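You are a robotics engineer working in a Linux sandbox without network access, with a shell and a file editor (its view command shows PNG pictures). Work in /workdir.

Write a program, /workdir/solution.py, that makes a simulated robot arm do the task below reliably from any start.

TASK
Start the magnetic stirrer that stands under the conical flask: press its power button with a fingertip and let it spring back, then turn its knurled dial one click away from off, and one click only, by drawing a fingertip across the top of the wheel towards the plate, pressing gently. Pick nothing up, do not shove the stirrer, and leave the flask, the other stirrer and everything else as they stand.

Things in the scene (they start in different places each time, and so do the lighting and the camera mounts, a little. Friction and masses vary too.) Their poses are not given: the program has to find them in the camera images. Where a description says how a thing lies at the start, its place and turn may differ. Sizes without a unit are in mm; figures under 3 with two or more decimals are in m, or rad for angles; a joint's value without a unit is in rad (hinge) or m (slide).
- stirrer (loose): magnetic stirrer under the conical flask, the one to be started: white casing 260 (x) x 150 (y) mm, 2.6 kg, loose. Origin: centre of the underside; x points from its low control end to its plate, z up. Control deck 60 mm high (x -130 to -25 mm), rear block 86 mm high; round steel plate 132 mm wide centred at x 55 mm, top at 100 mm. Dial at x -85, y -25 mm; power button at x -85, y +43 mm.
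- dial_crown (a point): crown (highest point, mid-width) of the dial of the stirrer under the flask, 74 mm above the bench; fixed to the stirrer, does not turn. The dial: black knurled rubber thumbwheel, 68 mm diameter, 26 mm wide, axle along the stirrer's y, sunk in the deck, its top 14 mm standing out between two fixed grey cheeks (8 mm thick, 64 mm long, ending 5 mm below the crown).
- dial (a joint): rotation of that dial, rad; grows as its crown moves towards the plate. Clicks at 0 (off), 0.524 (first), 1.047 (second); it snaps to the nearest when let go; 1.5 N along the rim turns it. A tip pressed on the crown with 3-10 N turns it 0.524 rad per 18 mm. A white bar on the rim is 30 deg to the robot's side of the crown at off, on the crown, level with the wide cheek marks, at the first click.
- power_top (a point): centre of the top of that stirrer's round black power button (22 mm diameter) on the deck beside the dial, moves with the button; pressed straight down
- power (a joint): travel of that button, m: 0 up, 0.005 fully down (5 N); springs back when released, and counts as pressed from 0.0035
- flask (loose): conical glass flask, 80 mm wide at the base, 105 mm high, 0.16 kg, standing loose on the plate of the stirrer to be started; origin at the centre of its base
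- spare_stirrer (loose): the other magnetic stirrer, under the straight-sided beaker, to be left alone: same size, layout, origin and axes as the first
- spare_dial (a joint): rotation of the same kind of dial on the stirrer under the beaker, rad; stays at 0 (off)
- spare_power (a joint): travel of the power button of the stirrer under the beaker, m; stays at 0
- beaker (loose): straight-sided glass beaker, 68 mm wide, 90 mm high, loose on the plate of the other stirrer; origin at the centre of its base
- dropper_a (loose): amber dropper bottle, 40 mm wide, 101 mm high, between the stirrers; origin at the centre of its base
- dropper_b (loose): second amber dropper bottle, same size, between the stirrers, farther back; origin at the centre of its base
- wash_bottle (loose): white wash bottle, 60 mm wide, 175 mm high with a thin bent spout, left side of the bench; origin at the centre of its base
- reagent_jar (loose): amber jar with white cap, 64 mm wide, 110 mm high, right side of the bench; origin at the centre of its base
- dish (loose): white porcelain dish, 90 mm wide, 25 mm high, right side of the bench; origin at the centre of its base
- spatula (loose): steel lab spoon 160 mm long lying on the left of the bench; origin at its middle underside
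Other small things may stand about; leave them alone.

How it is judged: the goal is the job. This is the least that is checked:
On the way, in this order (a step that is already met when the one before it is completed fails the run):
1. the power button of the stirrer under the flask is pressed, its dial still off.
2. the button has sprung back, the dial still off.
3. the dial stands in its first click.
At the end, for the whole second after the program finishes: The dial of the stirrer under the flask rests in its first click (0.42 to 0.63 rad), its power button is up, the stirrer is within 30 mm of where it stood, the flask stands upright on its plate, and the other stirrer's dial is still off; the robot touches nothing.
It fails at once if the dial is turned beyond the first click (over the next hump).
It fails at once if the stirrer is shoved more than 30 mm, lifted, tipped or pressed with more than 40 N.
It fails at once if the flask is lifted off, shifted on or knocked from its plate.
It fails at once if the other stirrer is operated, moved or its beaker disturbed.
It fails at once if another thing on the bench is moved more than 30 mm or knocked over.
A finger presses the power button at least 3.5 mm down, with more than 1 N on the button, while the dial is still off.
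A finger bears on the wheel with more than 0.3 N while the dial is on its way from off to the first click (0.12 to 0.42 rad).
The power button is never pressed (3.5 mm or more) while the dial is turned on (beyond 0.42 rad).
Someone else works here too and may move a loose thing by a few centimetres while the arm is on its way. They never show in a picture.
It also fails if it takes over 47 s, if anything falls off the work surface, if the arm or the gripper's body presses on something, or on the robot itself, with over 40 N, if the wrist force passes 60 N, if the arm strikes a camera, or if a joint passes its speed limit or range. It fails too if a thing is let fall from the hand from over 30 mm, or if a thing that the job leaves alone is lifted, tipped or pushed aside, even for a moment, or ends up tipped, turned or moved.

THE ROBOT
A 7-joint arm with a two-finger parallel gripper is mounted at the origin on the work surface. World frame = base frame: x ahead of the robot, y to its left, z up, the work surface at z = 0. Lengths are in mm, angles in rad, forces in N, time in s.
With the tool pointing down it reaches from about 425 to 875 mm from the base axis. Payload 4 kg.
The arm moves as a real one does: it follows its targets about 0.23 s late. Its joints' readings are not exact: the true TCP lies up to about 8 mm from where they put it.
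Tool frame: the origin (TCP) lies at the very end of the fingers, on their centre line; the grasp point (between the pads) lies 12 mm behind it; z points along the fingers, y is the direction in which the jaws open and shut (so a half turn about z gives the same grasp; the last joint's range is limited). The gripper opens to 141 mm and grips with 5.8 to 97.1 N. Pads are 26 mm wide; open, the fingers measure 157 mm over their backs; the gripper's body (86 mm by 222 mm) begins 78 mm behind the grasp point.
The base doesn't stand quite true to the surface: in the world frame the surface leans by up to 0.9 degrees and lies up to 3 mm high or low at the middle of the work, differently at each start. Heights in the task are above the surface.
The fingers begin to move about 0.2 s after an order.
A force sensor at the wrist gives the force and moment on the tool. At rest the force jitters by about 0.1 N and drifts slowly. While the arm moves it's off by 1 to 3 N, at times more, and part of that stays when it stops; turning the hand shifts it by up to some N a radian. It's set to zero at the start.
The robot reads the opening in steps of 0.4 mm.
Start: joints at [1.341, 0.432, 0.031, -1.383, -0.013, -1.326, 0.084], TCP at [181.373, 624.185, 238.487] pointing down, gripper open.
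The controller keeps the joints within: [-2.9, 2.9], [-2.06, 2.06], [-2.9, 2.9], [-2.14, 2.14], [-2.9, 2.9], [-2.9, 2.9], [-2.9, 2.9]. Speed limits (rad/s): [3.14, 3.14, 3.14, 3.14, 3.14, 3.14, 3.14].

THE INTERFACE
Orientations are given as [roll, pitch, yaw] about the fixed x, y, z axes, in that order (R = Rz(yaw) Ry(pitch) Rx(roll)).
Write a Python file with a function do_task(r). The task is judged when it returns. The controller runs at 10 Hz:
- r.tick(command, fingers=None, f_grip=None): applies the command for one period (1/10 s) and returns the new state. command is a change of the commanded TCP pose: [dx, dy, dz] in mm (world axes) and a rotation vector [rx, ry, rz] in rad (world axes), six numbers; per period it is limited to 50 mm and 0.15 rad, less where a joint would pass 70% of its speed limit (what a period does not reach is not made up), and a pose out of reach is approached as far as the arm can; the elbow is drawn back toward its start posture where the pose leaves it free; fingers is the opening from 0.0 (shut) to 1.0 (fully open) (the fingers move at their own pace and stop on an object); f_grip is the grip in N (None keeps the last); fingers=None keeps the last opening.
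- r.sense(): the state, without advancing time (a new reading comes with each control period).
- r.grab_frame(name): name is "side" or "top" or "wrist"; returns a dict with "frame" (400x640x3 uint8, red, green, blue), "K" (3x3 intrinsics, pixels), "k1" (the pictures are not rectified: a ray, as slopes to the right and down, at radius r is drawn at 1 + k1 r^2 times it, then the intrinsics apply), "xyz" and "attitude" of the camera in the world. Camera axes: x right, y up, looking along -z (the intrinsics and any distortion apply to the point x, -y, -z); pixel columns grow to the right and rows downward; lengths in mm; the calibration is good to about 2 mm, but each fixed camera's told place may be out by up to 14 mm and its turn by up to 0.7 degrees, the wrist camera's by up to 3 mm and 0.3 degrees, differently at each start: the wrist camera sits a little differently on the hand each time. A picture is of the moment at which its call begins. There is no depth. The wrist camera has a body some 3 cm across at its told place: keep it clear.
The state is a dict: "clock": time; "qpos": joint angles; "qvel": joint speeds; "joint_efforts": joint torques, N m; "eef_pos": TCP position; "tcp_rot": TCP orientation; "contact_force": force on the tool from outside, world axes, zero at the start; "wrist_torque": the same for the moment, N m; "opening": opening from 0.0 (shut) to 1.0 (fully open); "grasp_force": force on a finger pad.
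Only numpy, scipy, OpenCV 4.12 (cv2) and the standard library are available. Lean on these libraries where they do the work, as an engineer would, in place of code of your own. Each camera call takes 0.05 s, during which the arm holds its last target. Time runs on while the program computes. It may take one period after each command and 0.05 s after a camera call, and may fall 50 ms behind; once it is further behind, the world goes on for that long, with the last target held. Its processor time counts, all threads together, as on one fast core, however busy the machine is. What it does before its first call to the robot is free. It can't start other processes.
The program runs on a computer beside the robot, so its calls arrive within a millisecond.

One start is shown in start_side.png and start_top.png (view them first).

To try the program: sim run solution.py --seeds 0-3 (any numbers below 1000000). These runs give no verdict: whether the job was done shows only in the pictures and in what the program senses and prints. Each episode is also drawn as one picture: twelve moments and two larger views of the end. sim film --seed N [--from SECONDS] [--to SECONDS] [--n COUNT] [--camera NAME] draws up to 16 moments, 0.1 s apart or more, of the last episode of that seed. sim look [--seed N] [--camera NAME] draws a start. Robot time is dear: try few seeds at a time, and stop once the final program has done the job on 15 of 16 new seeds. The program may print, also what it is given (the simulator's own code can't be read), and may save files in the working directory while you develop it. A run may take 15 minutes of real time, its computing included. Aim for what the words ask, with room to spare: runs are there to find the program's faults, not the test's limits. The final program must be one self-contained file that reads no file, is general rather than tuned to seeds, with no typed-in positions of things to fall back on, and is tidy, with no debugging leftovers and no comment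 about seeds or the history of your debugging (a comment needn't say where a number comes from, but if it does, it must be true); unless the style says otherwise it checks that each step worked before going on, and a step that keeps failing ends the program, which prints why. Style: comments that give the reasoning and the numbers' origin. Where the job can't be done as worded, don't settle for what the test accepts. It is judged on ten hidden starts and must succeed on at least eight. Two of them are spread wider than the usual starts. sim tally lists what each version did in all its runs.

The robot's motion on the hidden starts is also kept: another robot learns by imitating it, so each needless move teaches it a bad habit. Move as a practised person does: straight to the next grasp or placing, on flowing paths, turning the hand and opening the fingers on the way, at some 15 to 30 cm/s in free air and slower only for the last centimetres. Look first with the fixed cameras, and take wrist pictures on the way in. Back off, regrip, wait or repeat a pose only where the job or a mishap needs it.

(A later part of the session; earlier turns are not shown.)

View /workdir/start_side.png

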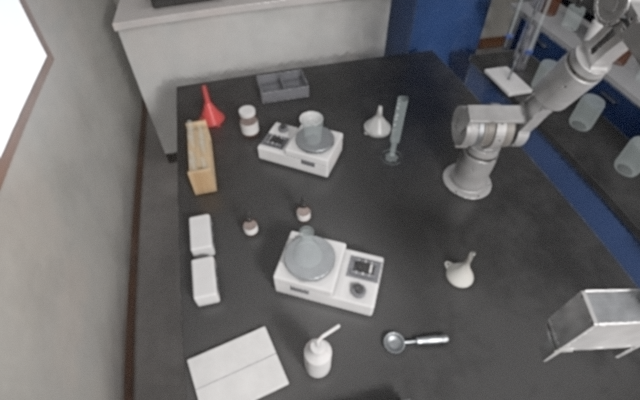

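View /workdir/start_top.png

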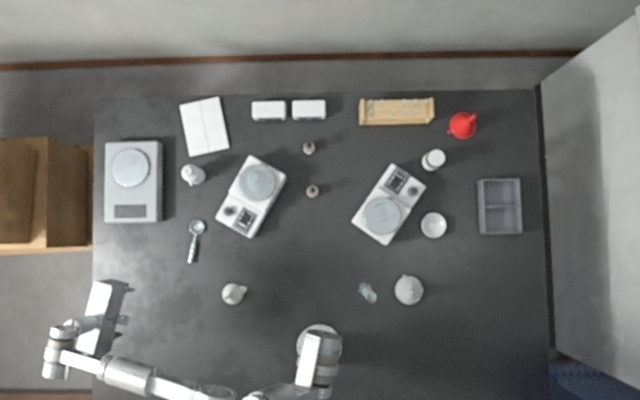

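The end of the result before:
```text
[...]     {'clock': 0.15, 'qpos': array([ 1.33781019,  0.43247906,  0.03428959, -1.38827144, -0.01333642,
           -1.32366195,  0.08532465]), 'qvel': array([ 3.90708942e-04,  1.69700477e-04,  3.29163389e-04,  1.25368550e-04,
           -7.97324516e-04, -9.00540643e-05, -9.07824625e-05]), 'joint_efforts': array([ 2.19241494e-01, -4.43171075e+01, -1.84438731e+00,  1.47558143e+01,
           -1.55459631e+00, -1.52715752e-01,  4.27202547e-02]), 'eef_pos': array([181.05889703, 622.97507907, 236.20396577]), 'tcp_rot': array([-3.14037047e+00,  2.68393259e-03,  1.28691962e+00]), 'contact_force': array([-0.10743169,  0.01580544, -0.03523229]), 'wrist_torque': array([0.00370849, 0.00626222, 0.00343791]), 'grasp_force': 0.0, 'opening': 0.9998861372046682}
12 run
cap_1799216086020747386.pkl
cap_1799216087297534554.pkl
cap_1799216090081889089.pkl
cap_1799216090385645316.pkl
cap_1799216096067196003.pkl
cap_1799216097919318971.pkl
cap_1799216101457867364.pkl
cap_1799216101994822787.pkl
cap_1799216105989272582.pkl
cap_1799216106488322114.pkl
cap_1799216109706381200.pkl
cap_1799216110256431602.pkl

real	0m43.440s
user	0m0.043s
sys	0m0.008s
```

```bash
cd /workdir; cat > mont.py <<'E'
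import pickle,glob,cv2,numpy as np
fs=sorted(glob.glob('data/cap_*.pkl'))
D=[pickle.load(open(f,'rb')) for f in fs]
t=[cv2.resize(d['top']['frame'][90:290,160:480,::-1],None,fx=2,fy=2,interpolation=cv2.INTER_CUBIC) for d in D]
cv2.imwrite('pics/m_top.png',np.vstack([np.hstack(t[i:i+3]) for i in range(0,12,3)]))
t=[cv2.resize(d['side']['frame'][80:340,190:430,::-1],None,fx=2,fy=2,interpolation=cv2.INTER_CUBIC) for d in D]
cv2.imwrite('pics/m_side.png',np.vstack([np.hstack(t[i:i+4]) for i in range(0,12,4)]))
E
python3 mont.py
```

View /workdir/pics/m_top.png

View /workdir/pics/m_side.png

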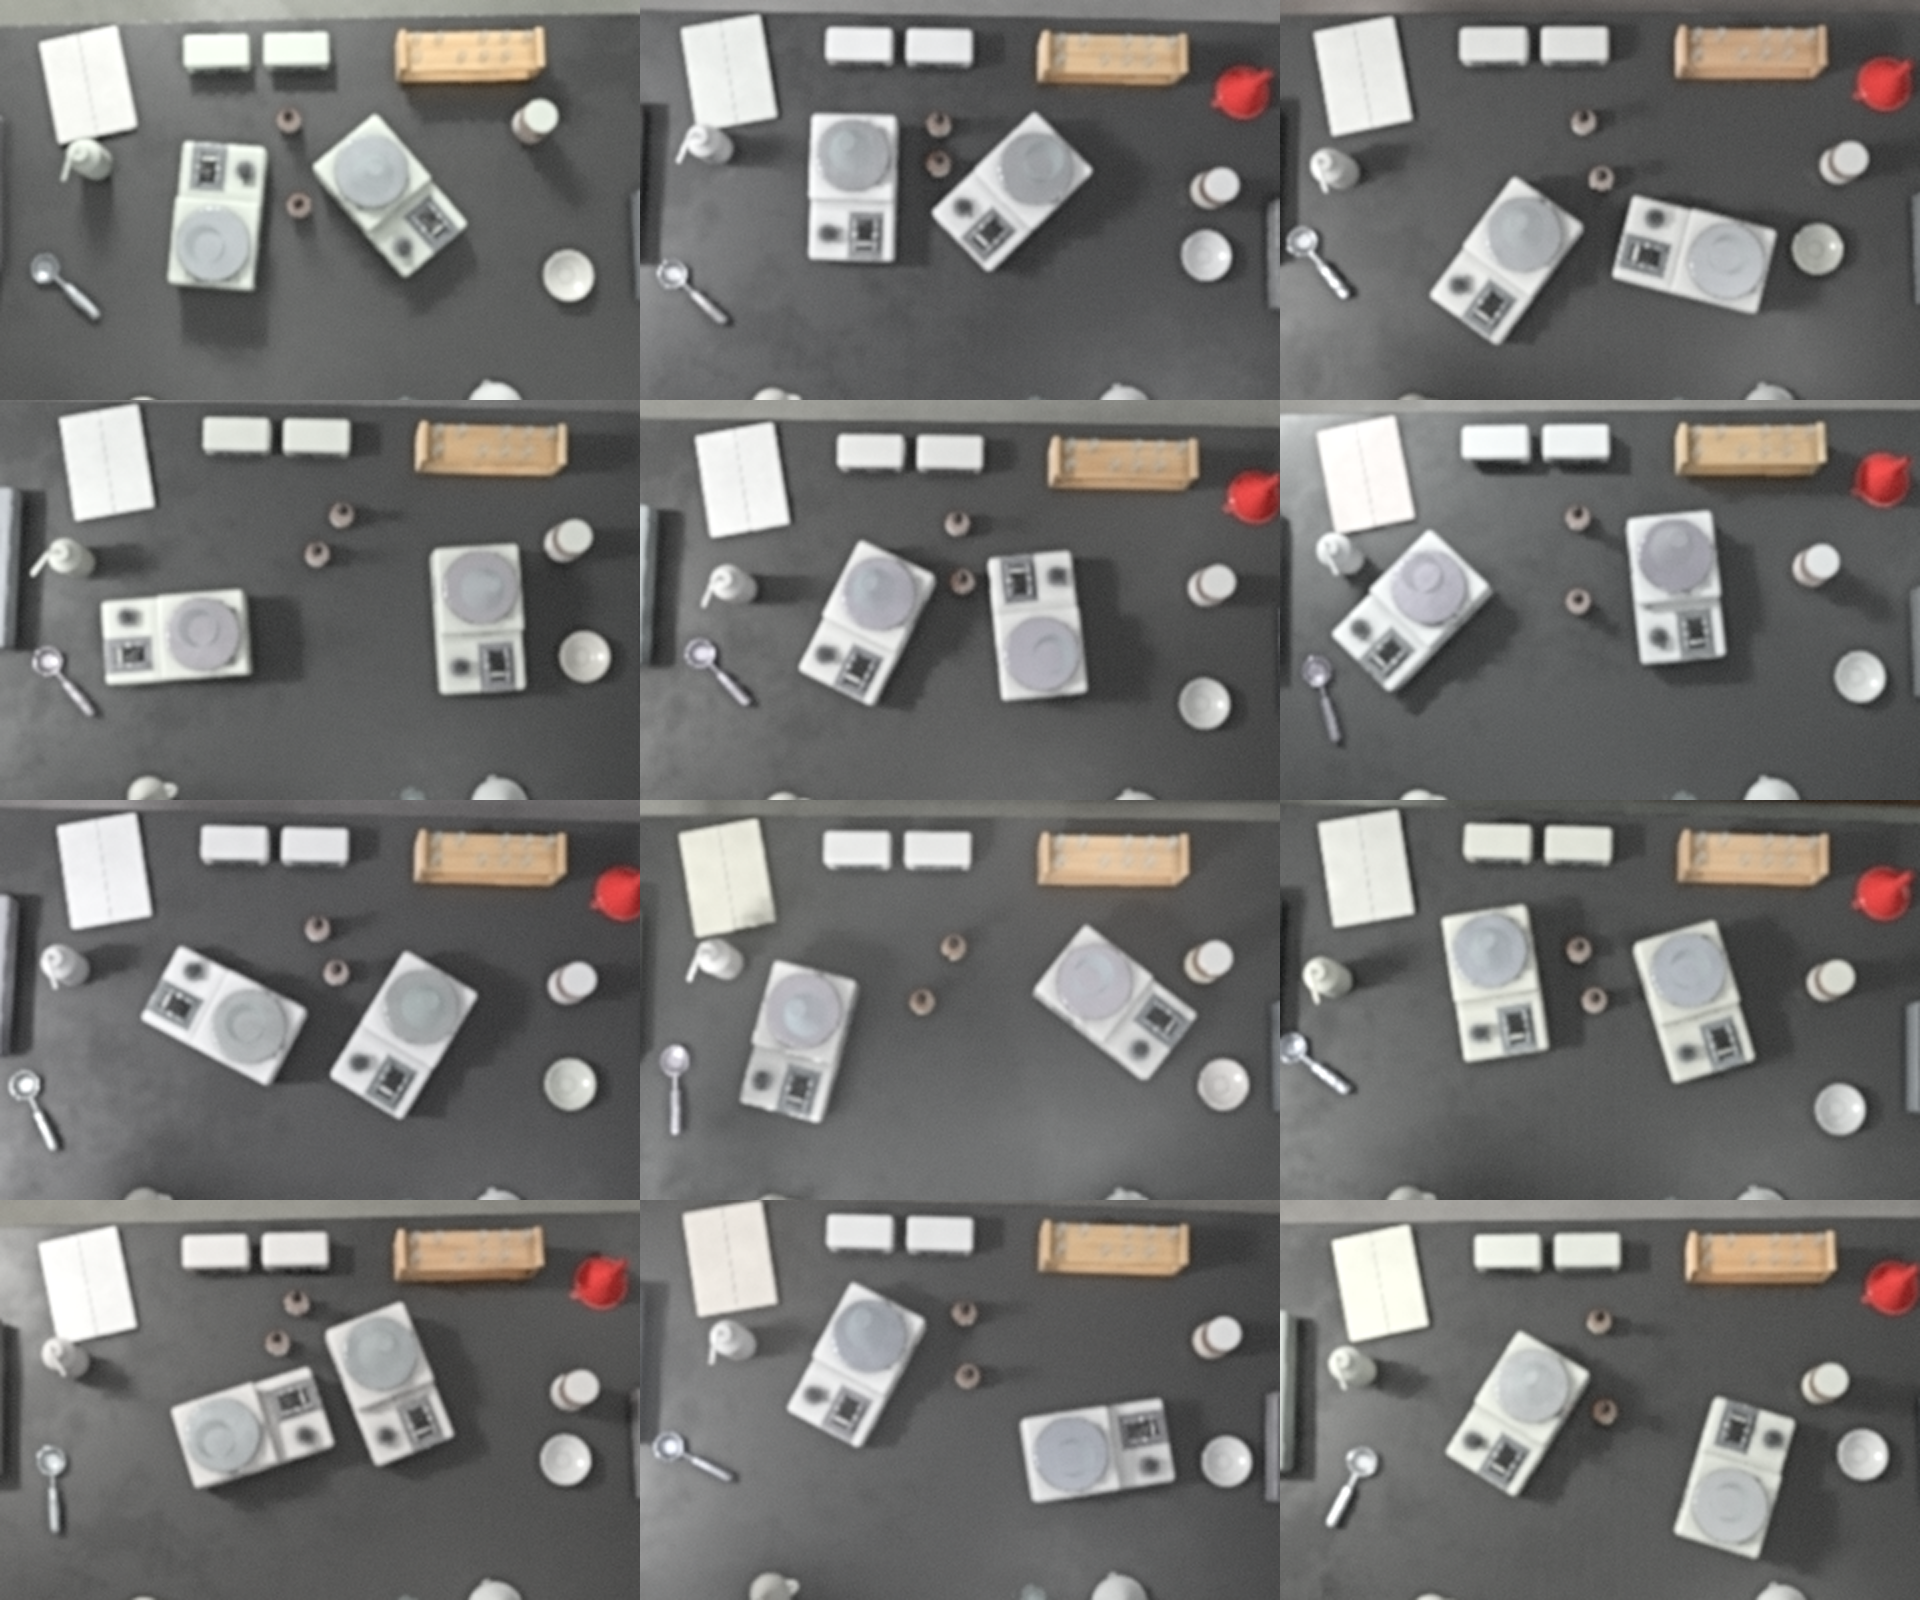

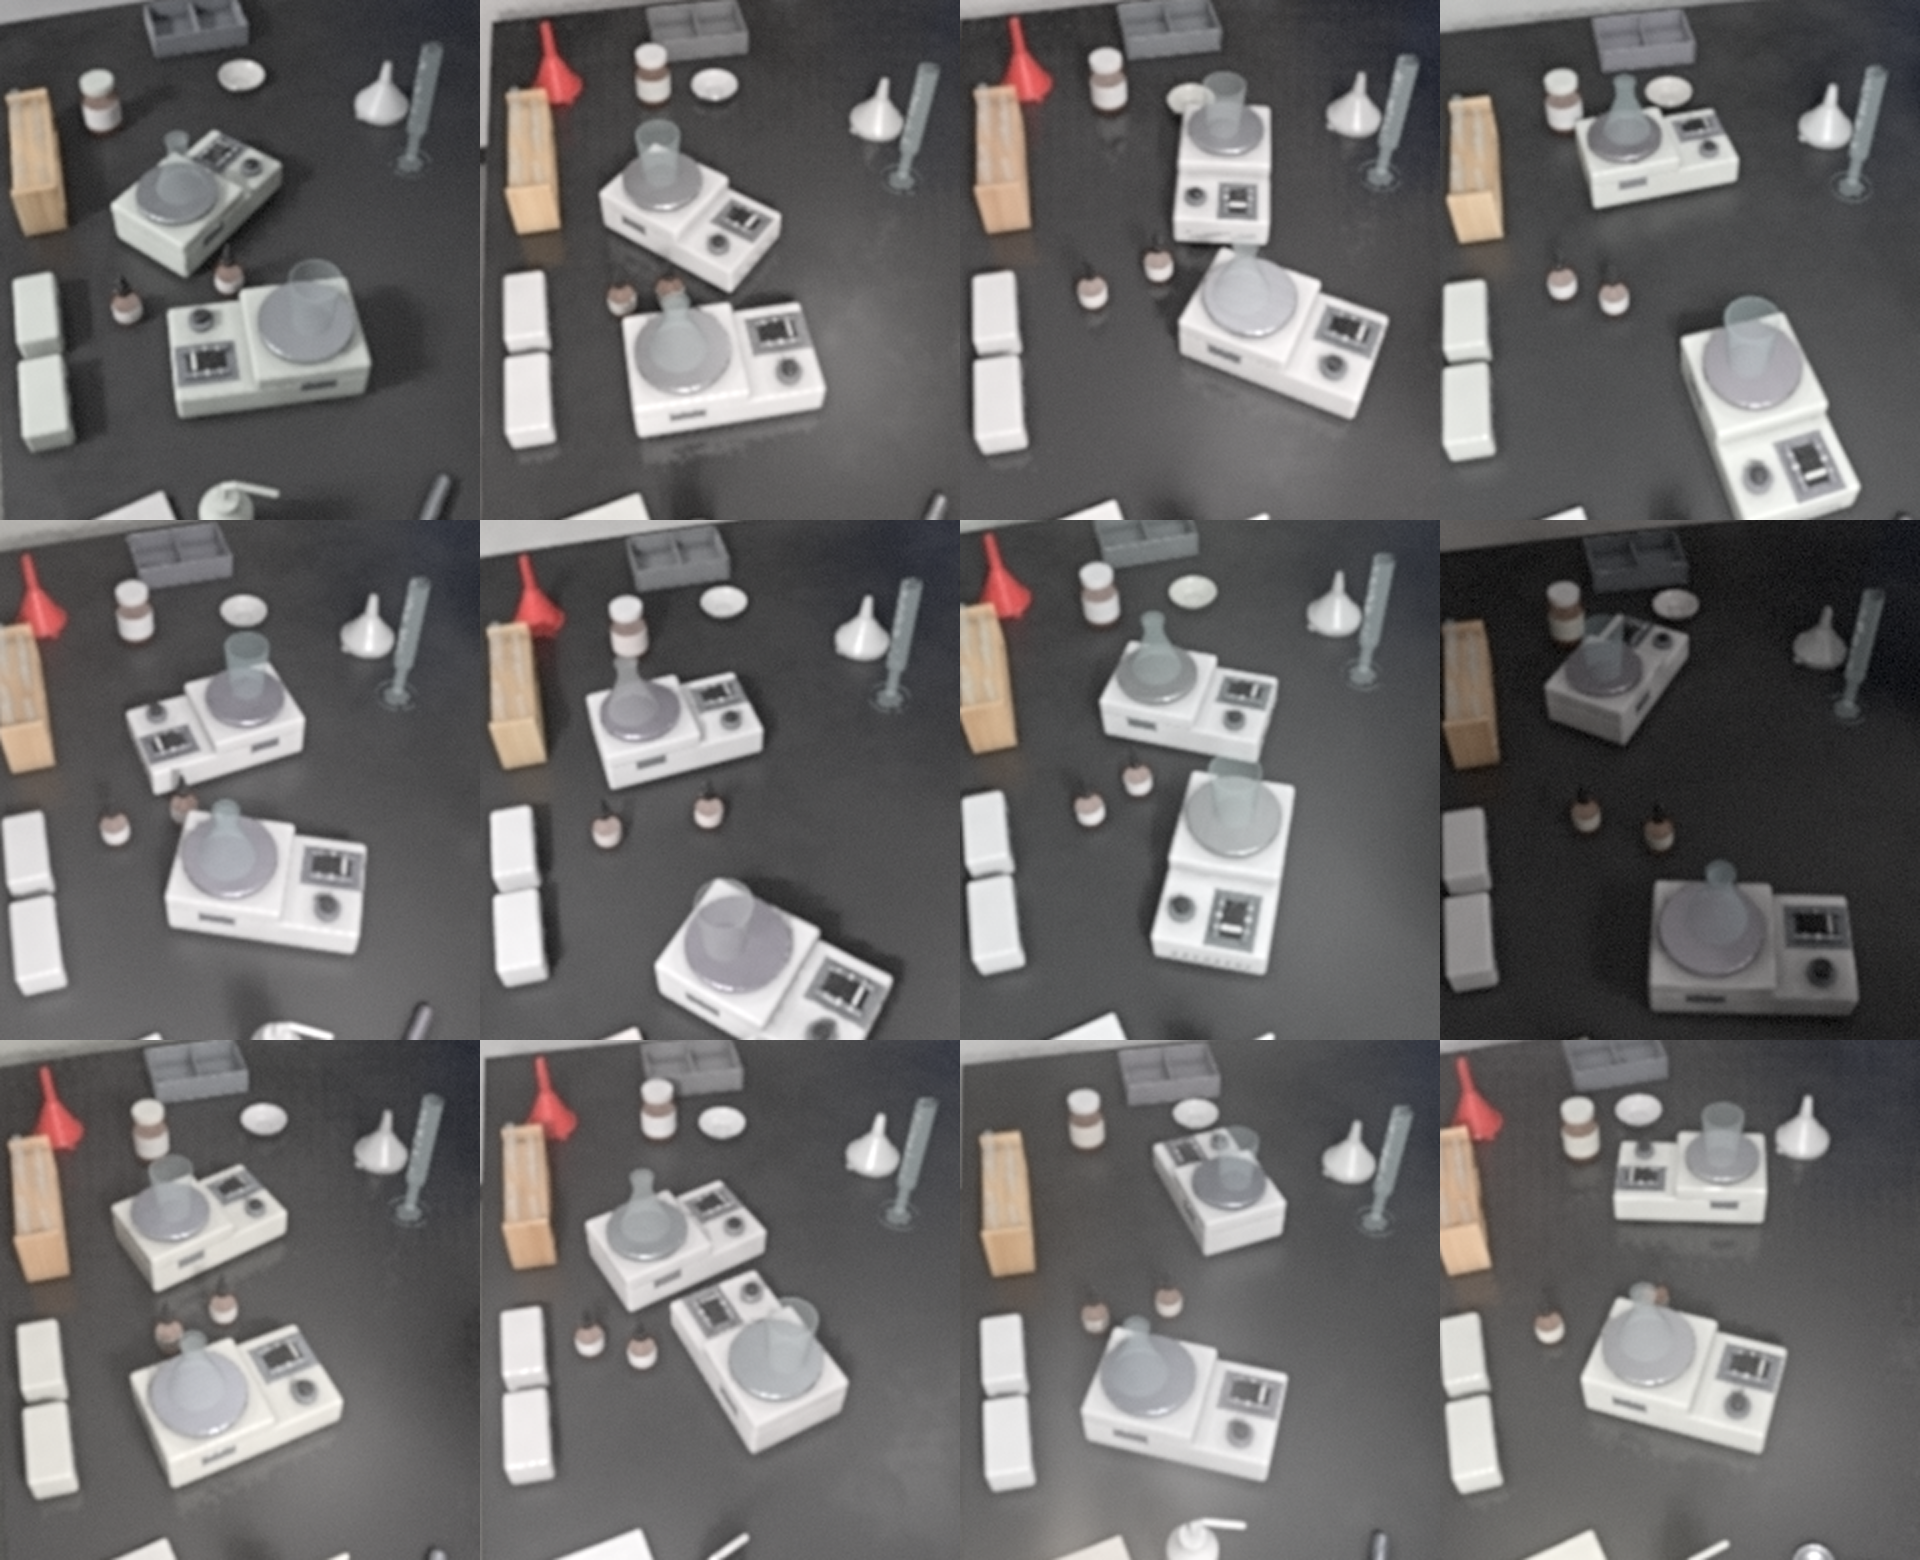

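```bash
cd /workdir; cat > lib0.py <<'E'
import numpy as np, cv2
from scipy.spatial.transform import Rotation as Rot
class View:
    def __init__(s,g):
        s.rgb=g['frame']; s.gray=cv2.cvtColor(s.rgb,cv2.COLOR_RGB2GRAY).astype(np.float32)
        s.K=np.array(g['K'],float); s.k1=g['k1']; s.c=np.array(g['xyz'],float)
        s.R=Rot.from_euler('xyz',g['attitude']).as_matrix()@np.diag([1,-1,-1.])
    def project(s,P):
        q=(P-s.c)@s.R; n=q[...,:2]/q[...,2:]
        n=n*(1+s.k1*(n*n).sum(-1,keepdims=True))
        return n*[s.K[0,0],s.K[1,1]]+s.K[:2,2]
    def sample(s,P,img=None):
        return cv2.remap(s.gray if img is None else img,s.project(P).astype(np.float32),None,cv2.INTER_LINEAR,borderMode=cv2.BORDER_REPLICATE)
def shade(x,y):
    v=np.full(x.shape,.3,np.float32)
    v[(abs(x)<130)&(abs(y)<75)]=.9
    v[np.hypot(x-55,y)<66]=.62
    v[(abs(x+85)<38)&(abs(y+25)<30)]=.45
    v[(abs(x+85)<28)&(abs(y+25)<14)]=.2
    v[np.hypot(x+85,y-43)<15]=.3
    return v
S=5.
def templ(a):
    g=np.arange(-32,33)*S; X,Y=np.meshgrid(g,g,indexing='ij')
    x=X*np.cos(a)+Y*np.sin(a); y=-X*np.sin(a)+Y*np.cos(a)
    m=((abs(x)<145)&(abs(y)<90)).astype(np.float32)
    t=cv2.GaussianBlur(shade(x,y),(0,0),1); t=(t-(t*m).sum()/m.sum())*m
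    return t/np.linalg.norm(t),m
A=np.radians(np.arange(0,360,7.5)); T=[templ(a) for a in A]
def detect(v):
    xs=np.arange(150,1100,S); ys=np.arange(-700,700,S)
    X,Y=np.meshgrid(xs,ys,indexing='ij'); im=v.sample(np.dstack([X,Y,np.full(X.shape,75.)]))
    sc=np.array([cv2.matchTemplate(im,t,cv2.TM_CCORR) for t,m in T])
    out=[]
    for k in range(3):
        a,i,j=np.unravel_index(sc.argmax(),sc.shape)
        out.append((xs[i+32],ys[j+32],(A[a]+np.pi)%(2*np.pi)-np.pi,sc[a,i,j]))
        sc[:,max(i-25,0):i+26,max(j-25,0):j+26]=-1
    return out
E
python3 - <<'E'
from lib0 import *
import pickle,glob,time
for f in sorted(glob.glob('data/cap_*')):
    d=pickle.load(open(f,'rb')); t=time.process_time(); o=detect(View(d['top'])); print(np.round(o,2).tolist(),round(time.process_time()-t,3))
    s=d['s']; R=Rot.from_euler('xyz',s['tcp_rot']).as_matrix(); w=View(d['wrist']); print('   ',np.round(R.T@(w.c-s['eef_pos']),2),np.round(Rot.from_matrix(R.T@w.R).as_euler('xyz'),4))
E
```

```text
[[555.0, 190.0, 3.01, 2066.39], [770.0, 420.0, 0.13, 1827.96], [585.0, -120.0, 0.65, 1736.3]] 0.055
    [  70.81    1.6  -196.34] [-2.2550e-01 -8.0000e-04  1.5704e+00]
[[620.0, -115.0, -0.79, 2212.66], [800.0, 410.0, 0.13, 1936.4], [625.0, 175.0, 0.0, 1707.37]] 0.061
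    [  70.8     1.62 -196.25] [-2.2570e-01 -8.0000e-04  1.5705e+00]
[[495.0, -190.0, -1.83, 2121.5], [485.0, 145.0, -0.65, 2069.05], [795.0, 400.0, 0.13, 1846.38]] 0.062
    [  70.8     1.61 -196.32] [-2.2560e-01 -8.0000e-04  1.5704e+00]
[[495.0, 250.0, -1.44, 2092.74], [785.0, 390.0, 0.13, 1841.53], [540.0, -295.0, 0.13, 1743.03]] 0.048
    [  70.81    1.51 -196.36] [-2.2550e-01 -9.0000e-04  1.5703e+00]
[[545.0, 170.0, -0.39, 2114.89], [540.0, -140.0, -3.01, 2097.97], [770.0, 395.0, 0.13, 1808.61]] 0.048
    [  70.81    1.74 -196.34] [-2.2550e-01 -8.0000e-04  1.5706e+00]
[[565.0, 320.0, -0.79, 2034.17], [600.0, -155.0, 0.13, 1870.37], [850.0, 405.0, -3.01, 1273.47]] 0.048
    [  70.82    1.62 -196.33] [-2.2550e-01 -8.0000e-04  1.5705e+00]
[[530.0, -150.0, -0.52, 2179.82], [560.0, 170.0, -1.96, 2098.88], [785.0, 400.0, 0.13, 1863.74]] 0.046
    [  70.82    1.67 -196.34] [-2.2550e-01 -8.0000e-04  1.5705e+00]
[[780.0, 390.0, 0.26, 1770.14], [595.0, -310.0, 0.92, 1724.9], [515.0, 255.0, -0.26, 1564.21]] 0.049
    [  70.82    1.28 -196.33] [-2.255e-01 -1.100e-03  1.570e+00]
[[615.0, 155.0, 0.26, 1917.4], [785.0, 390.0, 0.13, 1853.73], [590.0, -205.0, 0.26, 1849.74]] 0.049
    [  70.82    1.59 -196.32] [-2.2550e-01 -8.0000e-04  1.5704e+00]
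[[560.0, 110.0, 1.83, 1810.63], [630.0, -140.0, 0.39, 1715.33], [800.0, 405.0, 0.13, 1628.24]] 0.05
    [  70.8     1.93 -196.35] [-2.2550e-01 -7.0000e-04  1.5709e+00]
[[625.0, 170.0, -0.39, 1856.44], [480.0, -270.0, 1.7, 1684.32], [785.0, 405.0, 0.13, 1680.39]] 0.05
    [  70.8     1.51 -196.35] [-2.2560e-01 -9.0000e-04  1.5703e+00]
[[550.0, 150.0, -0.52, 2146.22], [435.0, -245.0, 2.88, 1952.23], [760.0, 400.0, 0.13, 1769.41]] 0.049
    [  70.81    1.65 -196.33] [-2.2560e-01 -8.0000e-04  1.5705e+00]
```

```bash
cd /workdir; cat >> lib0.py <<'E'
def to_world(p,L):
    c,s=np.cos(p[2]),np.sin(p[2]); L=np.asarray(L,float)
    return np.stack([p[0]+c*L[...,0]-s*L[...,1],p[1]+s*L[...,0]+c*L[...,1],L[...,2]],-1)
def interior(v,p):
    x,y=np.meshgrid(np.arange(-120,121,4.),np.arange(-66,67,4.))
    z=np.where(x<-25,62,92)
    a=v.sample(to_world(p,np.dstack([x,y,z]))); b=cv2.GaussianBlur(shade(x,y),(0,0),1)
    return np.corrcoef(a.ravel(),b.ravel())[0,1]
E
cat > ex1.py <<'E'
import sys; sys.path.insert(0,'/workdir')
import pickle,time
exec(open('/workdir/lib0.py').read())
def do_task(r):
    log={'f':[],'s':[]}
    g=r.grab_frame('top'); log['top']=g; log['side']=r.grab_frame('side'); v=View(g)
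    c=[p for p in detect(v) if interior(v,p)>.5]; p=min(c,key=lambda p:abs(p[2])); print(c,p); log['p']=p
    s=r.sense(); cmd=[np.array(s['eef_pos']),Rot.from_euler('xyz',s['tcp_rot'])]
    Rg=Rot.from_euler('xyz',[np.pi,0,p[2]])
    def go(P,n,pics=0):
        P0,R0=cmd; rv=(Rg*R0.inv()).as_rotvec()
        for i in range(1,n+1):
            u=i/n; u=u*u*(3-2*u); Pn=P0+(P-P0)*u; Rn=Rot.from_rotvec(rv*u)*R0
            s=r.tick(np.r_[Pn-cmd[0],(Rn*cmd[1].inv()).as_rotvec()],fingers=0.); cmd[:]=Pn,Rn
            log['s'].append((s,Pn))
            if pics and i%pics==0: log['f'].append((r.grab_frame('wrist'),s))
    go(np.array([330,480,300.]),12)
    go(to_world(p,[-110,10,250]),25,5)
    go(cmd[0],5,5)
    go(to_world(p,[-85,43,150]),10,5)
    go(cmd[0],5,5)
    go(to_world(p,[-85,43,100]),10,5)
    go(cmd[0],5,5)
    go(to_world(p,[-85,-25,100]),10,5)
    go(cmd[0],5,5)
    pickle.dump(log,open('data/ex1_%d.pkl'%time.time_ns(),'wb'))
E
sim run ex1.py --seeds 1; python3 - <<'E'
import pickle,glob,cv2,numpy as np
d=pickle.load(open(sorted(glob.glob('/workdir/data/ex1_*'))[-1],'rb'))
t=[g['frame'][...,::-1] for g,s in d['f']][-12:]
cv2.imwrite('/workdir/pics/m.png',np.vstack([np.hstack(t[i:i+3]) for i in range(0,12,3)]))
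np.set_printoptions(precision=2,suppress=True,linewidth=200)
for s,P in d['s']: print(round(s['clock'],2),P,s['eef_pos']-P,s['contact_force'],round(s['opening'],3),round(s['grasp_force'],1))
E
```

View /workdir/pics/m.png

```text
seed 1: ran (10.92 s, 0.07 s of it while the program computed)
  peaks (forces smoothed over 0.04 s; joint_speed as a share of its limit): {'wrist_N': 2.26, 'joint_speed': 0.3}
  printed:
    [(np.float64(555.0), np.float64(190.0), np.float64(3.0106929596902186), np.float32(2066.044)), (np.float64(585.0), np.float64(-120.0), np.float64(0.6544984694978737), np.float32(1736.4136))] (np.float64(585.0), np.float64(-120.0), np.float64(0.6544984694978737), np.float32(1736.4136))
seed 1 drawn, picture: /workdir/pics/film_13_1.png
1 run
0.27 [178.99 621.5  237.31] [-3.03  2.86 -1.24] [ 0.23  0.05 -0.2 ] 1.0 0.0
0.37 [187.37 613.65 240.79] [-11.12  10.61  -3.98] [-1.3   0.63 -0.43] 1.0 0.0
0.47 [200.02 601.79 246.04] [-18.05  19.69  -6.28] [-0.81  1.45  0.27] 0.937 0.0
0.57 [215.89 586.92 252.63] [-24.16  27.06  -8.86] [0.03 1.62 0.91] 0.841 0.0
0.67 [233.9  570.05 260.1 ] [-29.3   32.62 -11.38] [-1.33  0.75 -1.34] 0.742 0.0
0.77 [252.98 552.17 268.02] [-32.7   36.39 -13.13] [-0.47  1.2  -0.83] 0.64 0.0
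0.87 [272.05 534.29 275.94] [-34.16  38.22 -13.92] [-1.08  0.5  -1.03] 0.538 0.0
0.97 [290.06 517.42 283.42] [-33.61  38.05 -13.73] [ 0.12  0.34 -0.38] 0.437 0.0
1.07 [305.93 502.55 290.01] [-30.88  35.6  -12.62] [-2.01 -0.35  0.15] 0.338 0.0
1.17 [318.59 490.69 295.26] [-25.91  30.87 -10.55] [-1.98 -0.93 -1.22] 0.236 0.0
1.27 [326.97 482.84 298.74] [-18.65  23.32  -8.16] [-0.5   0.35  0.5 ] 0.135 0.0
1.37 [330. 480. 300.] [-7.94 12.27 -5.31] [-0.25  0.21  1.24] 0.036 0.0
1.47 [330.76 476.92 299.77] [-0.36  5.4  -2.05] [ 0.43 -0.71 -0.39] 0.005 0.0
1.57 [332.94 468.02 299.09] [-0.65 11.46  0.74] [-1.07  0.16 -0.42] 0.003 0.0
1.67 [336.42 453.81 298.01] [-2.02 24.78  4.59] [-1.49  1.39  1.45] 0.003 0.0
1.77 [341.09 434.79 296.57] [-6.01 35.88  5.67] [-2.02  1.21  0.16] 0.003 0.0
1.87 [346.81 411.46 294.8 ] [-7.32 44.65  6.22] [-1.72  0.99  2.17] 0.003 0.0
2.02 [353.46 384.34 292.74] [-5.47 42.92  6.52] [-1.47 -0.32 -0.14] 0.003 0.0
2.12 [360.92 353.93 290.44] [-7.62 55.88  7.09] [-0.27  1.82 -1.07] 0.003 0.0
2.22 [369.06 320.74 287.92] [-10.11  65.9    7.84] [-0.33  0.87 -0.98] 0.003 0.0
2.32 [377.76 285.26 285.23] [-11.15  72.71   8.62] [-0.26  0.83  0.64] 0.003 0.0
2.42 [386.9  248.02 282.4 ] [-11.98  78.04   9.22] [-1.3  -0.79  0.93] 0.003 0.0
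2.57 [396.34 209.51 279.48] [-8.8  65.03  8.69] [-0.92  0.09 -0.89] 0.003 0.0
2.67 [405.98 170.25 276.5 ] [-11.24  73.79   9.32] [-1.34  0.57  1.74] 0.003 0.0
2.77 [415.67 130.72 273.5 ] [-13.93  83.9    9.65] [-3.04  1.75  1.2 ] 0.003 0.0
2.87 [425.3   91.46 270.52] [-12.88  86.01   9.86] [-1.12  1.25 -0.28] 0.003 0.0
2.97 [434.74  52.95 267.6 ] [-12.43  85.51   9.89] [-2.52  0.1   0.09] 0.003 0.0
3.12 [443.88  15.71 264.77] [-8.13 64.87 10.18] [ 0.18 -1.03  0.66] 0.003 0.0
3.22 [452.58 -19.77 262.08] [-12.78  66.92   9.6 ] [-0.42 -0.38 -1.19] 0.003 0.0
3.32 [460.72 -52.96 259.56] [-15.24  73.33   8.37] [-1.73 -0.15 -0.81] 0.003 0.0
3.42 [468.18 -83.37 257.26] [-13.76  71.07   8.19] [ 0.28 -0.18  1.12] 0.003 0.0
3.52 [ 474.83 -110.49  255.2 ] [-12.3   65.07   7.93] [-3.37 -0.45  0.23] 0.003 0.0
3.67 [ 480.55 -133.82  253.43] [-8.85 42.48  6.68] [-2.37 -2.06 -0.93] 0.003 0.0
3.77 [ 485.22 -152.84  251.99] [-9.82 42.1   6.54] [-1.01  0.81 -0.82] 0.003 0.0
3.87 [ 488.71 -167.05  250.91] [-8.36 37.42  6.32] [-1.44  0.78 -0.84] 0.003 0.0
3.97 [ 490.89 -175.95  250.23] [-5.8  26.6   5.69] [-1.75  0.23 -2.09] 0.003 0.0
4.07 [ 491.64 -179.03  250.  ] [-3.33 11.52  4.95] [-1.23 -1.32 -0.23] 0.003 0.0
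4.22 [ 491.64 -179.03  250.  ] [0.38 0.46 3.85] [-1.27 -1.2  -0.13] 0.003 0.0
4.32 [ 491.64 -179.03  250.  ] [ 2.63 -0.62  3.25] [-0.97 -0.38 -0.13] 0.003 0.0
4.42 [ 491.64 -179.03  250.  ] [4.22 0.11 2.71] [-1.32 -0.06  0.11] 0.003 0.0
4.52 [ 491.64 -179.03  250.  ] [5.11 0.13 2.02] [-1.12 -0.22 -0.01] 0.003 0.0
4.62 [ 491.64 -179.03  250.  ] [5.97 0.12 1.33] [-1.23 -0.24 -0.01] 0.003 0.0
4.77 [ 491.64 -177.87  247.2 ] [ 7.05 -1.31  5.05] [-1.19 -0.05  0.18] 0.003 0.0
4.87 [ 491.62 -174.72  239.6 ] [ 6.32 -4.01 12.22] [-1.13 -0.19  0.58] 0.003 0.0
4.97 [ 491.59 -170.09  228.4 ] [ 5.92 -7.26 19.92] [-1.35 -1.2   0.7 ] 0.003 0.0
5.07 [ 491.55 -164.46  214.8 ] [  5.83 -10.04  26.46] [-1.65 -0.61  0.48] 0.003 0.0
5.17 [ 491.52 -158.33  200.  ] [  5.76 -11.96  31.8 ] [-1.36 -0.55  0.66] 0.003 0.0
5.32 [ 491.48 -152.2   185.2 ] [  5.24 -10.98  29.88] [-1.76 -0.11  0.34] 0.003 0.0
5.42 [ 491.44 -146.57  171.6 ] [  4.68 -12.36  31.99] [-1.38 -0.7  -0.5 ] 0.003 0.0
5.52 [ 491.41 -141.94  160.4 ] [  4.99 -11.85  30.14] [-1.25  0.05  0.8 ] 0.003 0.0
5.62 [ 491.4  -138.79  152.8 ] [ 5.19 -9.64 24.88] [-1.6   0.57 -0.38] 0.003 0.0
5.72 [ 491.39 -137.63  150.  ] [ 5.26 -6.   16.82] [-1.81 -0.12 -1.28] 0.003 0.0
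5.87 [ 491.39 -137.63  150.  ] [ 5.71 -0.23  6.95] [-1.16 -0.14 -0.41] 0.003 0.0
5.97 [ 491.39 -137.63  150.  ] [6.34 2.55 4.37] [-2.   -0.11 -0.35] 0.003 0.0
6.07 [ 491.39 -137.63  150.  ] [6.19 2.33 3.06] [-1.11 -0.52  0.46] 0.003 0.0
6.17 [ 491.39 -137.63  150.  ] [5.69 1.12 2.12] [-1.37 -0.27 -0.02] 0.003 0.0
6.27 [ 491.39 -137.63  150.  ] [5.38 0.31 1.31] [-1.58  0.03  0.22] 0.003 0.0
6.42 [ 491.39 -137.63  148.6 ] [ 5.04 -0.44  2.26] [-1.55  0.05  0.12] 0.003 0.0
6.52 [ 491.39 -137.63  144.8 ] [ 5.18 -0.6   6.07] [-1.48 -0.18  0.19] 0.003 0.0
6.62 [ 491.39 -137.63  139.2 ] [ 5.31 -0.54 10.43] [-1.23  0.12 -0.16] 0.003 0.0
6.72 [ 491.39 -137.63  132.4 ] [ 5.58 -0.39 15.05] [-1.69 -0.67  0.45] 0.003 0.0
6.82 [ 491.39 -137.63  125.  ] [ 5.81 -0.33 18.68] [-1.15  0.14 -0.37] 0.003 0.0
6.97 [ 491.39 -137.63  117.6 ] [ 5.54 -0.23 16.58] [-1.76  0.31  0.54] 0.003 0.0
7.07 [ 491.39 -137.63  110.8 ] [ 5.59 -0.37 17.36] [-0.89 -0.68  0.17] 0.003 0.0
7.17 [ 491.39 -137.63  105.2 ] [ 5.5  -0.49 16.33] [-1.63  0.55 -0.23] 0.003 0.0
7.27 [ 491.39 -137.63  101.4 ] [ 5.37 -0.65 13.72] [-1.26 -0.78 -0.24] 0.003 0.0
7.37 [ 491.39 -137.63  100.  ] [ 5.31 -0.54  9.66] [-1.7  -0.46  0.34] 0.003 0.0
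7.52 [ 491.39 -137.63  100.  ] [ 5.34 -0.35  4.74] [-1.59 -0.1   0.12] 0.003 0.0
7.62 [ 491.39 -137.63  100.  ] [ 5.38 -0.17  3.39] [-1.53 -0.05 -0.23] 0.003 0.0
7.72 [ 491.39 -137.63  100.  ] [5.51 0.09 2.83] [-1.09 -0.11  0.34] 0.003 0.0
7.82 [ 491.39 -137.63  100.  ] [5.49 0.39 2.41] [-1.24  0.08  0.59] 0.003 0.0
7.92 [ 491.39 -137.63  100.  ] [5.41 0.25 2.11] [-1.31 -0.33  0.28] 0.003 0.0
8.07 [ 492.55 -139.14  100.  ] [4.12 1.54 1.74] [-1.23  0.04  0.22] 0.003 0.0
8.17 [ 495.69 -143.24  100.  ] [1.02 5.25 1.66] [-0.95 -0.15  0.26] 0.003 0.0
8.27 [ 500.33 -149.28  100.  ] [-3.18 10.24  1.41] [-2.13  0.57 -0.05] 0.003 0.0
8.37 [ 505.96 -156.62  100.  ] [-5.64 13.47  1.77] [-1.95  0.09  0.55] 0.003 0.0
8.47 [ 512.09 -164.6   100.  ] [-7.02 15.75  2.14] [-1.35  0.17 -0.33] 0.003 0.0
8.62 [ 518.21 -172.59  100.  ] [-4.95 13.18  2.32] [-1.02  0.58 -0.69] 0.003 0.0
8.72 [ 523.84 -179.93  100.  ] [-6.27 13.86  2.38] [-1.53 -0.14 -0.37] 0.003 0.0
8.82 [ 528.48 -185.97  100.  ] [-6.39 13.52  2.36] [-1.32 -0.61 -0.1 ] 0.003 0.0
8.92 [ 531.62 -190.07  100.  ] [-4.08 11.2   2.39] [-2.11  0.13 -0.33] 0.003 0.0
9.02 [ 532.78 -191.58  100.  ] [-0.61  6.46  2.38] [-1.26 -0.61 -0.64] 0.003 0.0
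9.17 [ 532.78 -191.58  100.  ] [ 3.84 -0.28  2.47] [-1.3  -0.58  0.25] 0.003 0.0
9.27 [ 532.78 -191.58  100.  ] [ 4.81 -0.36  2.37] [-1.2   0.02  0.02] 0.003 0.0
9.37 [ 532.78 -191.58  100.  ] [ 5.26 -0.29  2.42] [-1.29 -0.13  0.16] 0.003 0.0
9.47 [ 532.78 -191.58  100.  ] [ 5.43 -0.08  2.32] [-1.33  0.05 -0.01] 0.003 0.0
9.57 [ 532.78 -191.58  100.  ] [ 5.57 -0.02  2.2 ] [-1.24 -0.05  0.16] 0.003 0.0
```

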